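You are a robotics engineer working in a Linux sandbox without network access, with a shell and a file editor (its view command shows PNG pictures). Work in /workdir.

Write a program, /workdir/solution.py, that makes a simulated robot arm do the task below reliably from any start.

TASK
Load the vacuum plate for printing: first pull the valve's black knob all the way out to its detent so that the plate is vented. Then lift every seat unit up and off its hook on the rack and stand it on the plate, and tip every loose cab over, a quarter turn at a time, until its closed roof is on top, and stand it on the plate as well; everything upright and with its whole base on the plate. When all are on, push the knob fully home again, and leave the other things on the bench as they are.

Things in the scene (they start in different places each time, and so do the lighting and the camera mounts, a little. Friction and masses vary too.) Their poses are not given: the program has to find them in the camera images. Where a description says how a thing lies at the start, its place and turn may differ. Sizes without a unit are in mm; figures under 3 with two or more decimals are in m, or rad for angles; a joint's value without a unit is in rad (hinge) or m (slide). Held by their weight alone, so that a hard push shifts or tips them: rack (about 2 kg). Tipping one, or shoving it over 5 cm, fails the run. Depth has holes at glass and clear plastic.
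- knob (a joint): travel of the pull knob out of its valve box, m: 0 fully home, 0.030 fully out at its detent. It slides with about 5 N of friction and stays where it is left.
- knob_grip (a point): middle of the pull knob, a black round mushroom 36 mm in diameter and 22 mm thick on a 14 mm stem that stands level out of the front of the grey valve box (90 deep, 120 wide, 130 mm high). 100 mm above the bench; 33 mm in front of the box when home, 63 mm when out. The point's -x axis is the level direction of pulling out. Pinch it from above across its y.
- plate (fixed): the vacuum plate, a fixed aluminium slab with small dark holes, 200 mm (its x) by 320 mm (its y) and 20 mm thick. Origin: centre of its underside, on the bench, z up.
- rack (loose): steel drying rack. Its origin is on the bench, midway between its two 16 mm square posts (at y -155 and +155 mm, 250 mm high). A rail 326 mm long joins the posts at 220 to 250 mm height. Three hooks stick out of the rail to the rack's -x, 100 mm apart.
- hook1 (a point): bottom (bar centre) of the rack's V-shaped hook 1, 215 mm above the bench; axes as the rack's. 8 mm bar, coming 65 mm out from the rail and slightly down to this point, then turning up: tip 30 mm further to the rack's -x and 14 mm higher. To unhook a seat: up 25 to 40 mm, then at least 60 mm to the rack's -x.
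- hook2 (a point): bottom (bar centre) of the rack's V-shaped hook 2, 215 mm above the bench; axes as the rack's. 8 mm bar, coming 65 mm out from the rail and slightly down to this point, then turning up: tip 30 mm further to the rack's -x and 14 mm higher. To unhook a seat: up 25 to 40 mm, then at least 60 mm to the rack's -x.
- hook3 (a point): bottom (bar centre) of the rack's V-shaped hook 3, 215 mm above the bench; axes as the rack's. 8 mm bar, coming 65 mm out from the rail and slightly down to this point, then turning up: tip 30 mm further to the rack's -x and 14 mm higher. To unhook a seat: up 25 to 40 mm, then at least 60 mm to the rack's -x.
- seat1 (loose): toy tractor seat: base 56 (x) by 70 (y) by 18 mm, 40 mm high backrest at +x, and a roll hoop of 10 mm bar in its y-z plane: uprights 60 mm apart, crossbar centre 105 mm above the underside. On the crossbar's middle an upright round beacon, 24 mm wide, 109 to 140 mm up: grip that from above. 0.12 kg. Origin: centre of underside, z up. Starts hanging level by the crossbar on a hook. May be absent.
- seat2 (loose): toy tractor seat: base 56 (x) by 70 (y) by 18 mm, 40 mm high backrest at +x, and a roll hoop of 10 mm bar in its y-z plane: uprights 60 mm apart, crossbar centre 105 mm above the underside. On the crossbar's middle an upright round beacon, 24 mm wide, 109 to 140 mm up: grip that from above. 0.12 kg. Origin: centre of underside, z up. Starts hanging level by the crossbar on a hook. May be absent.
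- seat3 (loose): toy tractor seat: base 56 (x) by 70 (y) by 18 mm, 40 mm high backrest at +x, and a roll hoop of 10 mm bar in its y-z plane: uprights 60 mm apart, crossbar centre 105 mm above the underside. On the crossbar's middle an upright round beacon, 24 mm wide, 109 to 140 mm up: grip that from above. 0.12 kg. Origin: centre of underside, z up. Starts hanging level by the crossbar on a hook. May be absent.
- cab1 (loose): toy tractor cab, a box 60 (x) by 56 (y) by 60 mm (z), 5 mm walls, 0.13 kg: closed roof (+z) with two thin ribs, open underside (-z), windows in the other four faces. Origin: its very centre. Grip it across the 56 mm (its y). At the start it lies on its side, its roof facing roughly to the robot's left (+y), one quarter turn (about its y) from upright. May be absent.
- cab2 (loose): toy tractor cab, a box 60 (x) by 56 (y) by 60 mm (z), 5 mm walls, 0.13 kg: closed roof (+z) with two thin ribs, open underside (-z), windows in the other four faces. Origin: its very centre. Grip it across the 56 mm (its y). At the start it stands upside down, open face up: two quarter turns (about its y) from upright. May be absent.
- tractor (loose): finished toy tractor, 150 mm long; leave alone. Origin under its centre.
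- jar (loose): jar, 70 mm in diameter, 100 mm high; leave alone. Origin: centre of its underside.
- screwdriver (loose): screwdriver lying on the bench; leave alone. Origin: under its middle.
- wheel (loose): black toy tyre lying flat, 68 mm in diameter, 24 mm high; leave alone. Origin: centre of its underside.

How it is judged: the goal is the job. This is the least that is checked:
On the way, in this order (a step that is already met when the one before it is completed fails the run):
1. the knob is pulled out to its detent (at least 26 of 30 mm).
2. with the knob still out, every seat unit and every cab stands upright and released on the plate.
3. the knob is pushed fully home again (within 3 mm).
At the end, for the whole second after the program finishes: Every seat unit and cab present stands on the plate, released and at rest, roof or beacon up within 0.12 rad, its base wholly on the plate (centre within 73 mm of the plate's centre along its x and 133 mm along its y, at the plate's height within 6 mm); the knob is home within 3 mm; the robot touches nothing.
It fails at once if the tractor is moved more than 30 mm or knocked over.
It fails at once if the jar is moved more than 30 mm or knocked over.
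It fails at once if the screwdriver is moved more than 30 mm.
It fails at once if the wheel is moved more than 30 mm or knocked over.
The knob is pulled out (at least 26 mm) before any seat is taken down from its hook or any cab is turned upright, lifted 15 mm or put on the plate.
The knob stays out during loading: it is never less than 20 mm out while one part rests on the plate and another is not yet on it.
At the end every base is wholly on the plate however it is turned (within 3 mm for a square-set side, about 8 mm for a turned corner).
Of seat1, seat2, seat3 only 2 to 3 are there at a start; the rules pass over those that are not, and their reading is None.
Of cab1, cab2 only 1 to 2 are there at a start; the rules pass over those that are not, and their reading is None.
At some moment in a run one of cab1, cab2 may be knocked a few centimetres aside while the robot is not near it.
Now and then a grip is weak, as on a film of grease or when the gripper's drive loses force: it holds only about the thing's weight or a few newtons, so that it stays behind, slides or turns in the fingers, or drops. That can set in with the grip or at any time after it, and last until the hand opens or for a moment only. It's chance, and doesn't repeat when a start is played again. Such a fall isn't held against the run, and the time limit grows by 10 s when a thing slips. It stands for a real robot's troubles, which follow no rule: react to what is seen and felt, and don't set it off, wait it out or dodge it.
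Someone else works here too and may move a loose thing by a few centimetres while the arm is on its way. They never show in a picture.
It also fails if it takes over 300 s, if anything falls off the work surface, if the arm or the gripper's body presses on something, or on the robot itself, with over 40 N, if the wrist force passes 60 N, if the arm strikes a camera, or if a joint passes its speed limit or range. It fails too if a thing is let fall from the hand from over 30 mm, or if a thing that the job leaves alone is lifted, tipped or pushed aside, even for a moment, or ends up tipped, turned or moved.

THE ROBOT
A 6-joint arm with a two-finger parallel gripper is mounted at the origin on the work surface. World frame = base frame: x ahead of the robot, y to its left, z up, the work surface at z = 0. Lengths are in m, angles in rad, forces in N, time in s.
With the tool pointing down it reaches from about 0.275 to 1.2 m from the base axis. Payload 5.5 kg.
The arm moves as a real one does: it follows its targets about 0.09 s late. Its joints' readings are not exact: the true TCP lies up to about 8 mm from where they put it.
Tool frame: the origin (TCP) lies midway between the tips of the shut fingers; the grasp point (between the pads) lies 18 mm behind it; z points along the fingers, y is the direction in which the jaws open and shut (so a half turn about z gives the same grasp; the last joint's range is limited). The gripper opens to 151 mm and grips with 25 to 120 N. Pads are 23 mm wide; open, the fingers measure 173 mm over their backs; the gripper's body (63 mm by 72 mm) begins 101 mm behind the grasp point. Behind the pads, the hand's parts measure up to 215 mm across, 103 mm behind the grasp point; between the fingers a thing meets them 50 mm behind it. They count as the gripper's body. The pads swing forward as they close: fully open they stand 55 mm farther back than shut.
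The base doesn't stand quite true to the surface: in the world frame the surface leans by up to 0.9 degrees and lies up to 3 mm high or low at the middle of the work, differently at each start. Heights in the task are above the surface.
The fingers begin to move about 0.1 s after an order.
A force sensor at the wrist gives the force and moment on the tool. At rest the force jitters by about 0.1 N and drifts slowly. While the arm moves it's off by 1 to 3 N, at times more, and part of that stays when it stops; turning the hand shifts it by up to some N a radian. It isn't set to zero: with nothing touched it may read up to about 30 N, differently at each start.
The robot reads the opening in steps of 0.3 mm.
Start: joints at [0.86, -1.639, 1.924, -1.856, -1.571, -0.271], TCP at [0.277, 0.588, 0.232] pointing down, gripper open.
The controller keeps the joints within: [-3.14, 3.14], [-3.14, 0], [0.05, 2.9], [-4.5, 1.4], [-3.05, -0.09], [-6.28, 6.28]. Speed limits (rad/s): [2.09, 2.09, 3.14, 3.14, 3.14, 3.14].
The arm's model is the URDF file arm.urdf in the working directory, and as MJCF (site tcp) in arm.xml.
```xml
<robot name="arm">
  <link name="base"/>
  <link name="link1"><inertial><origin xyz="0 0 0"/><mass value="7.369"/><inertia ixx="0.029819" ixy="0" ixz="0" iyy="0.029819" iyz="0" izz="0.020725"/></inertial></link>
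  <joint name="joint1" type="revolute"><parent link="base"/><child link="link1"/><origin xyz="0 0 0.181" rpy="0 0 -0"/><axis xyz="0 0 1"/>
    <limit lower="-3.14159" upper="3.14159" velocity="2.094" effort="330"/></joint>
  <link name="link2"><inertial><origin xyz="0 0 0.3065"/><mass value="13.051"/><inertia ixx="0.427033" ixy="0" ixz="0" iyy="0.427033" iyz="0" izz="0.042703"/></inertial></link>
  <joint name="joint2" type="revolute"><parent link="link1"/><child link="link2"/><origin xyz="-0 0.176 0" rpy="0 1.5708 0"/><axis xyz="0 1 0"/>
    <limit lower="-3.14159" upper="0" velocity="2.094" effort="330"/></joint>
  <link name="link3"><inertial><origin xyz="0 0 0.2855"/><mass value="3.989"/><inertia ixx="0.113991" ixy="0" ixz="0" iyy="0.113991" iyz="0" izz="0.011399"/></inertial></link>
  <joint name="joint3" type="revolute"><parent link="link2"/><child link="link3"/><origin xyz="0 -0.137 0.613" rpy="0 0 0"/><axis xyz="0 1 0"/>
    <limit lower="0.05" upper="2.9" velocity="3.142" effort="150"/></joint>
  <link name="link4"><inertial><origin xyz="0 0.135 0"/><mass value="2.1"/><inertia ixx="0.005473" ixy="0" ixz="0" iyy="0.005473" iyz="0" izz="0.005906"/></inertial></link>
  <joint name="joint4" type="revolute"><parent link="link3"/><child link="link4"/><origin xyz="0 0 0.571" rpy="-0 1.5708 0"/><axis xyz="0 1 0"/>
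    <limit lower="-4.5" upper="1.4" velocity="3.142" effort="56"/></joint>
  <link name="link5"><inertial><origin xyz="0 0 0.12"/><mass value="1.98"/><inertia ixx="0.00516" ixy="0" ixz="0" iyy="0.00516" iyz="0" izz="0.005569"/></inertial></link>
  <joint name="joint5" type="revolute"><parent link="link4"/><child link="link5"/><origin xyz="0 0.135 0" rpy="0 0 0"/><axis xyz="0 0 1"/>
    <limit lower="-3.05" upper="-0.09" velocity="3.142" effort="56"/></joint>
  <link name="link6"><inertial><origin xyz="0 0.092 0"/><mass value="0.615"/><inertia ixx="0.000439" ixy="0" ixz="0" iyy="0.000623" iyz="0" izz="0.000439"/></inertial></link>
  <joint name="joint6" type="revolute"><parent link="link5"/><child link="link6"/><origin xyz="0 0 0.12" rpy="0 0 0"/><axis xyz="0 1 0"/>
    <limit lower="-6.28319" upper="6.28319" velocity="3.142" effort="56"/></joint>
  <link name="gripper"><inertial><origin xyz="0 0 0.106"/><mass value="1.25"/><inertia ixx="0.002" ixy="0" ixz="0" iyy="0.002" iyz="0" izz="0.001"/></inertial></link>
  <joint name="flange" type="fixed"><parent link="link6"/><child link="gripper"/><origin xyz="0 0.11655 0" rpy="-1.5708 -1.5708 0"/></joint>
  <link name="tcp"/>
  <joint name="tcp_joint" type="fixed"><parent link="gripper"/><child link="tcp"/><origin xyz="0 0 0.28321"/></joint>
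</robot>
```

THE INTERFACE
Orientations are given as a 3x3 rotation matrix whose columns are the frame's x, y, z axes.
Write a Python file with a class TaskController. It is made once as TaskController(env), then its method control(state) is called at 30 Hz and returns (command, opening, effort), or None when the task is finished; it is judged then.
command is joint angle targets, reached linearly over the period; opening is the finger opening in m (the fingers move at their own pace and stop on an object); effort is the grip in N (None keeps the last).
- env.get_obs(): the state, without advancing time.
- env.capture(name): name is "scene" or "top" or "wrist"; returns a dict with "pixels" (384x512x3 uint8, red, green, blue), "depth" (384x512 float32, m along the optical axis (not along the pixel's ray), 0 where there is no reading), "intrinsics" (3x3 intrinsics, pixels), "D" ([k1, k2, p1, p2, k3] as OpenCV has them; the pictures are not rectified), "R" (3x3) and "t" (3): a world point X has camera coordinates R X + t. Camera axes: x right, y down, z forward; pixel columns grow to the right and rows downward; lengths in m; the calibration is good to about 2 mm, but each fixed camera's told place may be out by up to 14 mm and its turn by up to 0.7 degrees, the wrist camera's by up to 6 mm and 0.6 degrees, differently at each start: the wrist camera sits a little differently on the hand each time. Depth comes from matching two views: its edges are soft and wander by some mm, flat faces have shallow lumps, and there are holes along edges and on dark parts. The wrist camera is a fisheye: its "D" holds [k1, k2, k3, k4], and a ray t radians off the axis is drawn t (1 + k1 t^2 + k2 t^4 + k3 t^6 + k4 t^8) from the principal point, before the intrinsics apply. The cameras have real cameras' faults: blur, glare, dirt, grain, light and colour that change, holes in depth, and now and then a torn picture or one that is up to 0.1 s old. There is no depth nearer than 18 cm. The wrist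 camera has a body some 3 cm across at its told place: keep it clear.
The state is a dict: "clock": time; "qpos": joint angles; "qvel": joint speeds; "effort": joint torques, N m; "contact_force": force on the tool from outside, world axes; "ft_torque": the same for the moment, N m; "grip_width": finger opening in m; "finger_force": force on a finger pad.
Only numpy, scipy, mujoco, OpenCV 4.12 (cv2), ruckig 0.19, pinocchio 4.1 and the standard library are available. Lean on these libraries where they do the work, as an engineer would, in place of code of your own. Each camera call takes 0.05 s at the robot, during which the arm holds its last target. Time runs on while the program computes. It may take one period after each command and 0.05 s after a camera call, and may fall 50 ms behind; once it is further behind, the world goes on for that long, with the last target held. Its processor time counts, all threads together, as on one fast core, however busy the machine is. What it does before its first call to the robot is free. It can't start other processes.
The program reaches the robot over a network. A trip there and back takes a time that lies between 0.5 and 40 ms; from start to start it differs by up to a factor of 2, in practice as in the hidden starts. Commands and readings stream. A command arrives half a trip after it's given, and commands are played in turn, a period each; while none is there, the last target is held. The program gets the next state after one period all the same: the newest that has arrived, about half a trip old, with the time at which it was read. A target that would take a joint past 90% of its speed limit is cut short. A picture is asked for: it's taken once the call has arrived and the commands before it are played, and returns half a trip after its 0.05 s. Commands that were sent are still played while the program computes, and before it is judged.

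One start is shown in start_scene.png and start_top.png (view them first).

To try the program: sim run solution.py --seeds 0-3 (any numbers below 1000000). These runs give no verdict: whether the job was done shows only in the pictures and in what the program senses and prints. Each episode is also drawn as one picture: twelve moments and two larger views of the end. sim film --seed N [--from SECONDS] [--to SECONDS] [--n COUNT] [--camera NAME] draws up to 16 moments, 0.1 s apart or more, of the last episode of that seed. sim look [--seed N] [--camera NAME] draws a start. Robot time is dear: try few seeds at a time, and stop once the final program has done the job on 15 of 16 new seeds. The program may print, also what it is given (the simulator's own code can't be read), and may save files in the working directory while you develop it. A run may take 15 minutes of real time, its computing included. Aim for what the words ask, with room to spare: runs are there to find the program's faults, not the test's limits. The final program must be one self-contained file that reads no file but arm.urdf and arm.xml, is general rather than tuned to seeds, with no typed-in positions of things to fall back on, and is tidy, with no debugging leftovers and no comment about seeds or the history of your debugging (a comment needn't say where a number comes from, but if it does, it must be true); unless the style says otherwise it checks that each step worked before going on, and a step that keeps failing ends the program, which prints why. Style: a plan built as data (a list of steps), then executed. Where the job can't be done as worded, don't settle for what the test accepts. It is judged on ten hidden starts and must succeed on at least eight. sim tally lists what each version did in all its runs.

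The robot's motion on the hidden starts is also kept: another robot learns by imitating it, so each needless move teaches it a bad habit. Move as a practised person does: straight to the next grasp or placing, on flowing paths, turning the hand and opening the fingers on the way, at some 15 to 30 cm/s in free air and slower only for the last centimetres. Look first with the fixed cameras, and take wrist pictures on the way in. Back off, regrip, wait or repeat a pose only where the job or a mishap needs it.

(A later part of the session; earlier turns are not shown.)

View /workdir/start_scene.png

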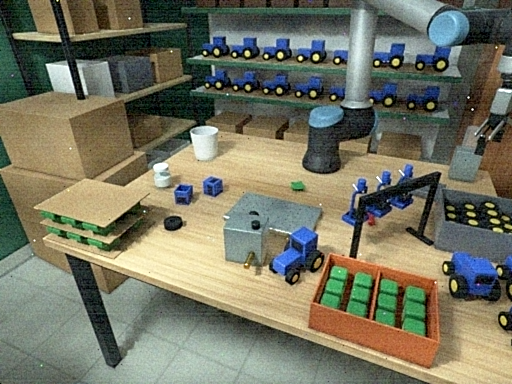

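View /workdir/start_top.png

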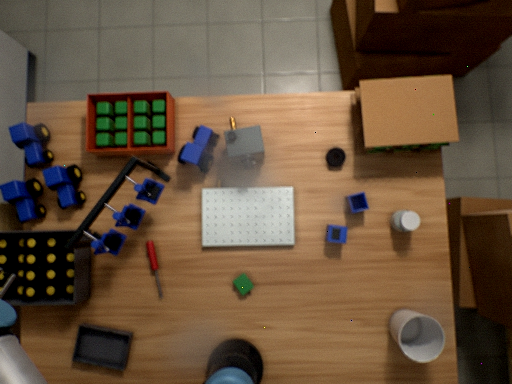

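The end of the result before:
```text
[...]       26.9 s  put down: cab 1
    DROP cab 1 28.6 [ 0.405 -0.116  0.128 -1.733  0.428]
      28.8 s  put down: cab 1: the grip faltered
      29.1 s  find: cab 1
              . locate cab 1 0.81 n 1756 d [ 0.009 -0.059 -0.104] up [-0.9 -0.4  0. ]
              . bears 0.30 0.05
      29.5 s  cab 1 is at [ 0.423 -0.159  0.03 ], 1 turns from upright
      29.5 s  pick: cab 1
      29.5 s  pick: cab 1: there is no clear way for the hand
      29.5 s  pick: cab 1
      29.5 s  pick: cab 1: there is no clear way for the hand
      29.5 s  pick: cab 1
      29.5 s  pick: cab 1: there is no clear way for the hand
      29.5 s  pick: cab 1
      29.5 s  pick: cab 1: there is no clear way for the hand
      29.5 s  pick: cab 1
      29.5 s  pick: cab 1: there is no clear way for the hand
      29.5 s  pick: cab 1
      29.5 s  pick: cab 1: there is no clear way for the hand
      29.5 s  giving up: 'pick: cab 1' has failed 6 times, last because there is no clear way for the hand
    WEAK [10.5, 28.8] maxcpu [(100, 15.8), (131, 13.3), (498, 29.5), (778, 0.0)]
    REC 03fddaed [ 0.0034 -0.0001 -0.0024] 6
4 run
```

```bash
cd /workdir; wc -l dev/a_see.py dev/b_act.py; cat dev/a_see.py
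```

```bash
cd /workdir; sed -n 1,520p dev/b_act.py
```

```bash
cd /workdir; sed -n 521,1100p dev/b_act.py
```

```text
  529 dev/a_see.py
 1263 dev/b_act.py
 1792 total
"""Load the vacuum plate: vent it, stand the cabs and seat units on it, close the valve.

The fixed cameras survey the bench, a list of steps is built from what they see, and the
steps are executed. Every grasp and every placing is refined by a wrist picture on the way
in and checked by feel and sight; after a mishap the rest of the list is built afresh.

Places are given in the bench frame: x and y as the top camera sees them, z above the
bench. A hand pose is (x, y, z, yaw, pitch) of the grasp point, with the jaws' axis level.
"""
import itertools
from collections import Counter, deque, namedtuple

import cv2
import mujoco
import numpy as np
import ruckig
from scipy import ndimage
from scipy.optimize import least_squares
from scipy.spatial import ConvexHull, cKDTree
from scipy.spatial.transform import Rotation

cv2.setNumThreads(1)

PERIOD = 1 / 30
UP = np.array([0.0, 0.0, 1.0])
QUARTER = np.pi / 2

# The things on the bench.
PLATE_SIZE = np.array([0.200, 0.320])
PLATE_TOP = 0.020
VALVE_SIZE = np.array([0.090, 0.120])
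VALVE_TOP = 0.130
KNOB_HOME = np.array([-0.078, 0.0, 0.100])    # in the valve box's frame
KNOB_TRAVEL = 0.030
KNOB_WIDTH = 0.036
KNOB_OPENING = 0.064
RAIL_LENGTH = 0.326
RAIL_TOP = 0.250
HANGING_PLACES = np.array([[-0.063, y, 0.118] for y in (-0.1, 0.0, 0.1)])    # in the rack's frame
HOOK_TIPS = HANGING_PLACES + [-0.032, 0, 0.111]
SEAT_HEIGHT = 0.140
BEACON_WIDTH = 0.024
BLUE = 0.07    # least blueness of a painted part

# The hand.
GRASP_BEHIND_TCP = 0.018
WRIST_BEHIND_GRASP = 0.382
FINGER_LINK = 0.080
PAD_HALF_WIDTH = 0.0115
PAD_TIP_SHORTFALL = 0.0062    # from the pad's tip to the 90th centile of its depth points
GRIP = 25.0
PITCH_RANGE = np.radians([-70, 59])    # it may lean farther with its camera on top
MAX_YAW = 4.8
SHOULDER_HEIGHT, ARM_OFFSET, WRIST_LINK = 0.181, 0.174, 0.12    # as in arm.urdf


class Mishap(Exception):
    """A step did not work; the plan has to be built afresh."""


# ---------------------------------------------------------------- geometry

def rot_z(angle):
    c, s = np.cos(angle), np.sin(angle)
    return np.array([[c, -s, 0], [s, c, 0], [0, 0, 1]])


def rot_y(angle):
    c, s = np.cos(angle), np.sin(angle)
    return np.array([[c, 0, s], [0, 1, 0], [-s, 0, c]])


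def rot_x(angle):
    c, s = np.cos(angle), np.sin(angle)
    return np.array([[1, 0, 0], [0, c, -s], [0, s, c]])


def wrap(angle, period=2 * np.pi):
    return (angle + period / 2) % period - period / 2


def heading(vector):
    return np.arctan2(vector[1], vector[0])


def length(vectors):
    return np.sqrt(np.einsum("...i,...i->...", vectors, vectors))


def thinned(rows, count):
    return rows[np.linspace(0, len(rows) - 1, min(count, len(rows))).astype(int)]


class Frame(namedtuple("Frame", "R p")):
    """A rigid placement."""

    @classmethod
    def level(cls, x, y, yaw, z=0.0):
        return cls(rot_z(yaw), np.array([x, y, z]))

    def out(self, points):
        return points @ self.R.T + self.p

    def into(self, points):
        return (points - self.p) @ self.R

    def inverse(self):
        return Frame(self.R.T, -self.p @ self.R)

    def __matmul__(self, other):
        return Frame(self.R @ other.R, self.out(other.p))

    def moved(self, shift):
        return Frame(self.R, self.p + shift)

    def turned(self, R, about):
        return Frame(R @ self.R, about + R @ (self.p - about))


def plate_margin(plate, points):
    """How far inside the plate's edge the points are."""
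    return (PLATE_SIZE / 2 - np.abs(plate.into(points)[..., :2])).min(axis=-1)


class Shape:
    """A union of boxes, each (centre, half sizes, radius of its upright edges) in mm."""

    def __init__(self, *boxes):
        table = np.array(boxes) / 1000
        self.centres, self.halves, self.radii = table[:, :3], table[:, 3:6], table[:, 6]
        grids = [centre + np.array(list(itertools.product(
            *(np.linspace(-h, h, int(h / 0.004) + 2) for h in half))))
            for centre, half in zip(self.centres, self.halves)]
        points = np.vstack(grids)
        self.skin = points[np.abs(self.distance(points)) < 0.0015]
        _, sparse = np.unique(np.round(self.skin / 0.02), axis=0, return_index=True)
        self.middle = self.skin.mean(axis=0)
        self.outline = self.skin[np.union1d(sparse, ConvexHull(self.skin).vertices)]

    def distance(self, points):
        """Signed distance of points, in the shape's frame, from its surface."""
        q = np.abs(points[..., None, :] - self.centres) - self.halves
        side = self._corner(q[..., 0] + self.radii, q[..., 1] + self.radii) - self.radii
        return self._corner(side, q[..., 2]).min(axis=-1)

    def misfit(self, points, eye):
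        """Distance of points from the surface; on flat walls only the side towards the eye counts."""
        if self.radii.any():
            return self.distance(points)
        q, sight = points[:, None] - self.centres, eye - self.centres
        beyond = np.maximum(np.abs(q) - self.halves, 0) ** 2
        squared = (q * np.sign(sight) - self.halves) ** 2 + beyond.sum(axis=2, keepdims=True) - beyond
        return np.sqrt(squared[:, np.abs(sight) > self.halves].min(axis=1))

    def hides(self, points, eye):
        """Which points the shape itself would hide from the eye, by more than a wall's thickness."""
        ray = eye - points
        ray = (ray / length(ray)[:, None] + 1e-9)[:, None]
        middle, spread = (self.centres - points[:, None]) / ray, (self.halves - 0.002) / np.abs(ray)
        enter, leave = (middle - spread).max(axis=2), (middle + spread).min(axis=2)
        return np.any((enter < leave) & (enter > 0.012), axis=1)

    @staticmethod
    def _corner(a, b):
        outside = np.sqrt(np.maximum(a, 0) ** 2 + np.maximum(b, 0) ** 2)
        return outside + np.minimum(np.maximum(a, b), 0)


CAB = Shape((0, 0, 27.5, 30, 28, 2.5, 0),
            *[(x, 0, 0, 2.5, 28, 30, 0) for x in (-27.5, 27.5)],
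            *[(0, y, 0, 30, 2.5, 30, 0) for y in (-25.5, 25.5)])
SEAT = Shape((0, 0, 9, 28, 35, 9, 0), (-1, 0, 21, 21, 24, 3, 0), (18, 0, 29, 5, 24, 11, 0),
             *[(0, y, 62, 5, 5, 45, 5) for y in (-30, 30)],
             (0, 0, 105, 5, 33, 5, 0), (0, 0, 124.5, 12, 12, 15.5, 12))
RACK = Shape((0, 0, 235, 8, 163, 15, 0),
             *[(0, y, 125, 8, 8, 125, 0) for y in (-155, 155)],
             *[(x, y, z, 11, 4, 5, 0) for y in (-100, 0, 100)
               for x, z in ((-19, 226), (-41, 221), (-63, 217), (-85, 225))])
VALVE = Shape((0, 0, 65, 45, 60, 65, 0))
KNOB = Shape((0, 0, 0, 18, 18, 11, 18))    # its z lies along the stem

# Points just under a cab's roof and a seat's cushion, well inside their outlines.
CORES = {shape: np.array([(x, y, z) for x in np.linspace(-0.02, 0.02, 5) for y in np.linspace(-0.02, 0.02, 5)])
         for shape, z in ((CAB, 0.022), (SEAT, 0.015))}

# The ways a cab can rest, leaving out those that differ by a half turn about its roof's axis.
CAB_RESTS = [tilt @ rot_z(spin)
             for tilt in [np.eye(3), rot_y(np.pi)] + [rot_z(k * QUARTER) @ rot_y(QUARTER) for k in range(4)]
             for spin in (0, QUARTER)]
CAB_STARTS = [rest for rest in CAB_RESTS if rest[2, 2] < 0.5 and abs(rest[2, 1]) < 0.5]
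SEAT_RESTS = [np.eye(3), rot_y(1.7), rot_y(-1.7), rot_x(QUARTER), rot_x(-QUARTER)]


class Part:
    """A cab or a seat unit, and what is known of its place."""

    def __init__(self, name, shape, frame):
        self.name, self.shape, self.frame = name, shape, frame
        self.lost = False         # its place is not known
        self.doubtful = False     # it has fallen, and has not been seen from close by since

    @property
    def middle(self):
        return self.frame.out(self.shape.middle)

    @property
    def hanging(self):
        return self.shape is SEAT and self.frame.p[2] > 0.09

    @property
    def turns(self):
        """Quarter turns from upright."""
        return int(round(np.arccos(np.clip(self.frame.R[2, 2], -1, 1)) / QUARTER))


# ---------------------------------------------------------------- pictures

class Lens:
    """The ray of every pixel of one camera."""

    def __init__(self, shot):
        self.K, self.D = np.array(shot["intrinsics"], float), np.array(shot["D"], float)
        self.fisheye = len(self.D) == 4
        rows, columns = shot["depth"].shape
        u, v = np.meshgrid(np.linspace(-0.5, columns - 0.5, columns // 4 + 1)[:-1] + 2,
                           np.linspace(-0.5, rows - 0.5, rows // 4 + 1)[:-1] + 2)
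        undistort = cv2.fisheye.undistortPoints if self.fisheye else cv2.undistortPoints
        coarse = undistort(np.dstack([u, v]).reshape(-1, 1, 2), self.K, self.D).reshape(*u.shape, 2)
        flat = cv2.resize(coarse, (columns, rows), interpolation=cv2.INTER_LINEAR)
        self.rays = np.dstack([flat, np.ones((rows, columns))]).astype(np.float32)

    def pixels(self, points):
        project = cv2.fisheye.projectPoints if self.fisheye else cv2.projectPoints
        return project(points.reshape(-1, 1, 3), np.zeros(3), np.zeros(3), self.K, self.D)[0].reshape(-1, 2)


class View:
    """A picture as a cloud with rows (x, y, height above the bench, blueness, sharpness)."""

    def __init__(self, shot, lens, camera, plate=None):
        self.lens, self.camera, self.depth = lens, camera, shot["depth"]
        self.noise = 0.002 if lens.fisheye else 0.0035
        index = np.flatnonzero((self.depth > 0) & (self.depth < 1.8))
        depth = self.depth.ravel()[index]
        points = (lens.rays.reshape(-1, 3)[index] * depth[:, None]) @ camera.R.T.astype(np.float32)
        points += camera.p.astype(np.float32)
        self.bench = self._bench_plane(points[::13], plate)
        points[:, 2] -= points[:, :2] @ self.bench[:2].astype(np.float32) + np.float32(self.bench[2])

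        red, green, blue = cv2.split(cv2.blur(shot["pixels"], (2, 2)).astype(np.float32))
        blueness = ((blue - np.maximum(red, green)) / (red + green + blue + 30)).ravel()[index]
        raised = (points[:, 2] > 0.005) | ((blueness > BLUE) & (points[:, 2] > -0.01))
        raised &= points[:, 2] < 0.32
        step = cv2.morphologyEx(self.depth, cv2.MORPH_GRADIENT, np.ones((3, 3), np.uint8))
        sharp = step.ravel()[index[raised]] < 0.04 * depth[raised]
        self.cloud = np.column_stack([points[raised], blueness[raised], sharp]).astype(float)

    @staticmethod
    def _bench_plane(points, plate):
        if plate is not None:
            points = points - UP * PLATE_TOP * (plate_margin(plate, points) > 0)[:, None]
        points = points[(np.abs(points[:, 2]) < 0.05) & (points[:, 0] > 0.15) & (length(points[:, :2]) < 1.0)]
        if len(points) < 200:
            raise Mishap("the bench is not in the picture")
        design = np.column_stack([points[:, :2], np.ones(len(points))])
        error = points[:, 2] - np.percentile(points[:, 2], 30)
        for band in (0.012, 0.008, 0.005, 0.004):
            near = np.abs(error) < band
            plane = np.linalg.lstsq(design[near], points[near, 2], rcond=None)[0]
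            error = points[:, 2] - design @ plane
        return plane

    def bench_at(self, point):
        return self.bench[:2] @ point[:2] + self.bench[2]

    def around(self, centre, radius):
        cloud = self.cloud[np.abs(self.cloud[:, 1] - centre[1]) < radius]
        return cloud[length(cloud[:, :2] - centre[:2]) < radius]

    def at_height(self, height, band):
        return self.cloud[np.abs(self.cloud[:, 2] - height) < band]

    def _depth_beyond(self, points):
        """How much farther than each point the camera sees along its ray; NaN without a reading."""
        local = self.camera.into(points + UP * self.bench_at(points[0]))
        pixels = np.round(self.lens.pixels(local)).astype(int)
        u, v = np.clip(pixels, 0, np.array(self.depth.shape[::-1]) - 1).T
        return np.where(self.depth[v, u] > 0, self.depth[v, u] - local[:, 2], np.nan)

    def sees(self, points):
        """Shares of the points that are not hidden by other things, and that are seen through."""
        beyond = self._depth_beyond(points)
        return np.mean(beyond > -0.08), np.mean(beyond > 0.02)

    def bears_out(self, shape, frame):
        """Whether a fair part of the shape is seen where this frame puts it, and little is missing."""
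        skin = thinned(shape.skin, 400)
        skin = skin[~shape.hides(skin, frame.into(self.camera.p))]
        beyond = self._depth_beyond(frame.out(skin))
        seen, missing = np.mean(np.abs(beyond) < 0.015), np.mean(beyond > 0.015)
        DBG(f"bears {seen:.2f} {missing:.2f}")
        return seen > max(0.2, missing)

    def cut_out(self, centres, radii):
        """Forget the points in these spheres."""
        near = np.flatnonzero(length(self.cloud[:, :2] - centres[:, :2].mean(axis=0)) < 0.25)
        gaps, index = cKDTree(centres).query(self.cloud[near, :3])
        self.cloud = np.delete(self.cloud, near[gaps < radii[index]], axis=0)


def merged(shots):
    """Several pictures from one fixed camera as one, with fewer holes and less grain."""
    depths = np.sort([shot["depth"] for shot in shots], axis=0)
    middle = len(shots) - 1 - np.count_nonzero(depths, axis=0) // 2
    depth = np.take_along_axis(depths, np.maximum(middle, 0)[None], axis=0)[0]
    pixels = np.mean([shot["pixels"] for shot in shots], axis=0).astype(np.uint8)
    return dict(shots[0], depth=depth, pixels=pixels)


def pad_swing(opening):
    """How far the pads stand behind their shut position."""
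    return FINGER_LINK - np.sqrt(FINGER_LINK ** 2 - np.minimum(opening, 0.151) ** 2 / 4)


def pad_offset(points, opening):
    """Where the pads appear, against where they are, in a cloud given about the TCP."""
    side = np.sign(points[:, 1])
    points = points * np.column_stack([np.ones(len(side)), side, np.ones(len(side))])
    points = points + [0, -opening / 2, pad_swing(opening)]
    on_pad = np.all(np.abs(points - [0, 0, -0.0075]) < [0.025, 0.02, 0.0225], axis=1)
    near_pad, far_pad = points[on_pad & (side < 0)], points[on_pad & (side > 0)]
    if len(near_pad) < 40:
        return None
    flank = np.median(near_pad[:, 0])
    face = far_pad[(far_pad[:, 0] < flank - 0.003) & (far_pad[:, 0] > flank - 0.018)]
    if len(face) < 50:
        return None
    y = np.median(face[:, 1])
    tip = np.percentile(face[np.abs(face[:, 1] - y) < 0.0012, 2], 90)
    offset = np.array([flank - PAD_HALF_WIDTH, y, tip + PAD_TIP_SHORTFALL])
    return offset if length(offset) < 0.011 else None


# ---------------------------------------------------------------- recognition

def raster(points, cell, border, closing):
    """Occupancy image of the points' x and y, its origin, and each point's cell."""
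    origin = points[:, :2].min(axis=0) - border
    cells = np.round((points[:, :2] - origin) / cell).astype(int)
    image = np.zeros(cells.max(axis=0) + int(border / cell) + 1, np.uint8)
    image[cells[:, 0], cells[:, 1]] = 1
    return cv2.morphologyEx(image, cv2.MORPH_CLOSE, np.ones((closing, closing), np.uint8)), origin, cells


def clusters(cloud, least, cell=0.004):
    """The cloud split into patches that hang together as seen from above."""
    if len(cloud) < least:
        return []
    image, _, cells = raster(cloud, cell, 3 * cell, 3)
    labels = cv2.connectedComponents(image)[1][cells[:, 0], cells[:, 1]]
    return [cloud[labels == label] for label in np.flatnonzero(np.bincount(labels) >= least)]


def match_rectangle(points, size, cell, turn_step):
    """The level rectangle of this size that the points fill best: (score, frame)."""
    filled, origin, _ = raster(points, cell, 0.02, 3)
    side = int(np.hypot(*filled.shape)) + 1
    middle = (np.array(filled.shape) - 1) / 2
    inner = np.maximum(np.round(size / cell).astype(int), 1) | 1
    outer = inner + 2 * int(0.012 / cell)
    rough = np.radians(cv2.minAreaRect(np.argwhere(filled).astype(np.float32))[2])
    span = QUARTER if size[0] == size[1] else np.pi

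    def attempt(yaw):
        R = rot_z(yaw)[:2, :2]
        shift = middle - R @ [(side - 1) / 2, (side - 1) / 2]
        warp = np.column_stack([R[::-1, ::-1], shift[::-1]])
        image = cv2.warpAffine(filled.astype(np.float32), warp, (side, side),
                               flags=cv2.INTER_LINEAR | cv2.WARP_INVERSE_MAP)
        within, overall = (cv2.boxFilter(image, -1, tuple(box[::-1].tolist()), normalize=False,
                                         borderType=cv2.BORDER_CONSTANT) for box in (inner, outer))
        score = cv2.GaussianBlur((2 * within - overall) / inner.prod(), (5, 5), 0)
        peak = np.argwhere(score > score.max() - 0.002).mean(axis=0)
        return score.max(), yaw, origin + cell * (R @ peak + shift)

    coarse = max((attempt(yaw) for yaw in rough + np.arange(0, span, np.pi / 16)), key=lambda a: a[0])
    fine = (attempt(yaw) for yaw in coarse[1] + np.arange(-0.1, 0.101, turn_step))
    score, yaw, centre = max(fine, key=lambda a: a[0])
    return score, Frame.level(*centre, yaw)


def find_slab(cloud, size, cell=0.004):
    """The patch of the cloud that is a flat rectangle of this size, or None."""
    found = []
    for patch in clusters(cloud, 100):
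        extent = np.sort(cv2.minAreaRect(patch[:, :2].astype(np.float32))[1])
        if np.all(extent > 0.7 * size) and extent[1] < 2.2 * size[1]:
            found.append(match_rectangle(patch, size, cell, 0.015))
    score, frame = max(found, key=lambda f: f[0], default=(0, None))
    return frame if score > 0.45 else None


LEVEL = np.eye(6)[[0, 1, 5]]        # freedoms of a fit: rows of (shift, rotation vector)
UPRIGHT = np.eye(6)[[0, 1, 2, 5]]
FREE = np.eye(6)


def settle(view, cloud, shape, frame, freedoms):
    """The frame, changed within the freedoms, that puts the shape's surface on the points."""
    points = thinned(cloud, 300)[:, :3]
    middle = frame.out(shape.middle)

    def changed(values):
        change = values @ freedoms
        return frame.turned(cv2.Rodrigues(change[3:] / 0.04)[0], middle).moved(change[:3])

    def misfit(values):
        trial = changed(values)
        return shape.misfit(trial.into(points), trial.into(view.camera.p))

    solution = least_squares(misfit, np.zeros(len(freedoms)), loss="cauchy", f_scale=view.noise,
                             x_scale=0.01, max_nfev=12, ftol=1e-3, xtol=1e-3)
    return changed(solution.x)


def window_error(view, local, blueness, frame):
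    """How badly a cab's dark windows match the picture, on the faces that are seen head on."""
    beyond = np.abs(local) - [0.030, 0.028, 0.030]
    face = beyond.argmax(axis=1)
    sight = frame.into(view.camera.p)
    facing = np.take_along_axis(np.sign(local) * sight / length(sight), face[:, None], 1)[:, 0]
    beyond.sort(axis=1)
    seen = (facing > 0.5) & (beyond[:, 2] > -0.006) & (beyond[:, 1] < -0.003)
    if seen.sum() < 15:
        return 0.0
    across = np.where(face == 0, np.abs(local[:, 1]), np.abs(local[:, 0]) - 0.002)
    within = np.minimum(0.0195 - across, 0.0135 - np.abs(local[:, 2] - 0.0065))
    expected = 1 - (face < 2) * np.clip(0.5 + within / (3 * view.noise), 0, 1)
    paint = np.percentile(blueness[seen], 85)
    observed = np.clip(1 - (paint - blueness) / max(paint, BLUE), 0, 1)
    return np.mean((observed - expected)[seen] ** 2)


def agreement(view, cloud, shape, frame, slack=None):
    """How well the shape at this frame accounts for the points, 0 to 1."""
    local = frame.into(cloud[:, :3])
    eye = frame.into(view.camera.p)
    match = np.mean(~shape.hides(local, eye) / (1 + (shape.misfit(local, eye) / (slack or view.noise)) ** 2))
    return match * (1 - window_error(view, local, cloud[:, 3], frame)) if shape is CAB else match


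def best_fit(view, cloud, shape, frames, freedoms, tries=1):
    """Settle the likeliest of the frames; return the best as (agreement, frame)."""
    rough, cloud = thinned(cloud, 250 if len(frames) < 50 else 100), thinned(cloud, 800)
    frames = sorted(frames, key=lambda frame: -agreement(view, rough, shape, frame, 0.007))
    settled = [settle(view, cloud, shape, frame, freedoms) for frame in frames[:tries]]
    return max(((agreement(view, cloud, shape, frame), frame) for frame in settled),
               key=lambda fit: fit[0])


def rested(shape, frame, height):
    """The frame moved up or down so that the shape's lowest point is at this height."""
    return frame.moved(UP * (height - frame.out(shape.outline)[:, 2].min()))


def recognise_cab(view, cloud, support, rests=CAB_RESTS):
    """(agreement, frame) of a cab resting anyhow; `support` gives the height under a place."""
    _, square = match_rectangle(cloud, np.array([0.058, 0.058]), 0.003, 0.05)
    frames = [rested(CAB, Frame(square.R @ rest, square.p), support(square.p)) for rest in rests]
    score, frame = best_fit(view, cloud, CAB, frames, LEVEL, 3)
    if score < 0.5:
        leaning = [rested(CAB, frame.turned(turn(angle), frame.p), 0.0)
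                   for frame in frames for turn in (rot_x, rot_y) for angle in (-0.3, 0.3)]
        other = best_fit(view, cloud, CAB, leaning, FREE, 3)
        if other[0] > score + 0.15:
            return other
    return score, frame


def recognise_seat(view, cloud, support):
    """(agreement, frame) of a seat that stands or lies somewhere."""
    centre = np.append(np.percentile(cloud[:, :2], [2, 98], axis=0).mean(axis=0), 0)
    frames = []
    for rest in SEAT_RESTS[:1] if np.percentile(cloud[:, 2], 97) > 0.11 else SEAT_RESTS[1:]:
        for yaw in np.arange(0, 2 * np.pi, np.pi / 10):
            R = rot_z(yaw) @ rest
            corners = SEAT.outline @ R.T
            frame = Frame(R, centre - (corners.min(axis=0) + corners.max(axis=0)) / 2)
            frames.append(rested(SEAT, frame, support(centre)))
    return best_fit(view, cloud, SEAT, frames, FREE, 3)


def find_beacons(cloud):
    """The tops of the beacons of hanging seats."""
    high = (cloud[:, 2] > RAIL_TOP + 0.006) | ((cloud[:, 2] > RAIL_TOP - 0.008) & (cloud[:, 3] > BLUE))
    patches = clusters(cloud[high & (cloud[:, 2] < RAIL_TOP + 0.03)], 15)
    return [np.median(patch[:, :3], axis=0) for patch in patches
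            if 0.012 < np.ptp(patch[:, :2], axis=0).max() < 0.045]


def recognise_hanging(view, beacon, yaw):
    """(agreement, frame) of the seat that hangs under this beacon, at about this yaw."""
    cloud = view.around(beacon, 0.046)
    frames = [Frame.level(*beacon[:2], yaw + turn, beacon[2] - SEAT_HEIGHT)
              for turn in np.arange(-0.6, 0.61, 0.15)]
    return best_fit(view, cloud[cloud[:, 2] > 0.11], SEAT, frames, UPRIGHT)


def find_rack(view):
    """The rack's frame from its rail, with its -x towards the seats, or None."""
    high = view.at_height(RAIL_TOP - 0.002, 0.01)
    rail = max(clusters(high[high[:, 3] < 2 * BLUE], 100, cell=0.012), key=len, default=None)
    if rail is None:
        return None
    on_line = rail
    for _ in range(2):
        dx, dy, x, y = cv2.fitLine(on_line[:, :2], cv2.DIST_L1, 0, 0.001, 0.001).ravel()
        frame = Frame.level(x, y, heading([dy, -dx]))
        local = frame.into(high[:, :3])
        on_line = high[(np.abs(local[:, 0]) < 0.015) & (np.abs(local[:, 1]) < RAIL_LENGTH)]
    ends = np.percentile(frame.into(on_line[:, :3])[:, 1], [0.5, 99.5])
    if abs(np.ptp(ends) - RAIL_LENGTH) > 0.02:
        return None
    frame = frame.moved(frame.R[:, 1] * ends.mean())
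    beside = frame.into(view.at_height(0.19, 0.045)[:, :3])
    beside = beside[(np.abs(beside[:, 1]) < 0.13) & (np.abs(np.abs(beside[:, 0]) - 0.065) < 0.03)]
    if len(beside) < 30:
        return None
    return frame if np.median(beside[:, 0]) < 0 else frame.turned(rot_z(np.pi), frame.p)
```

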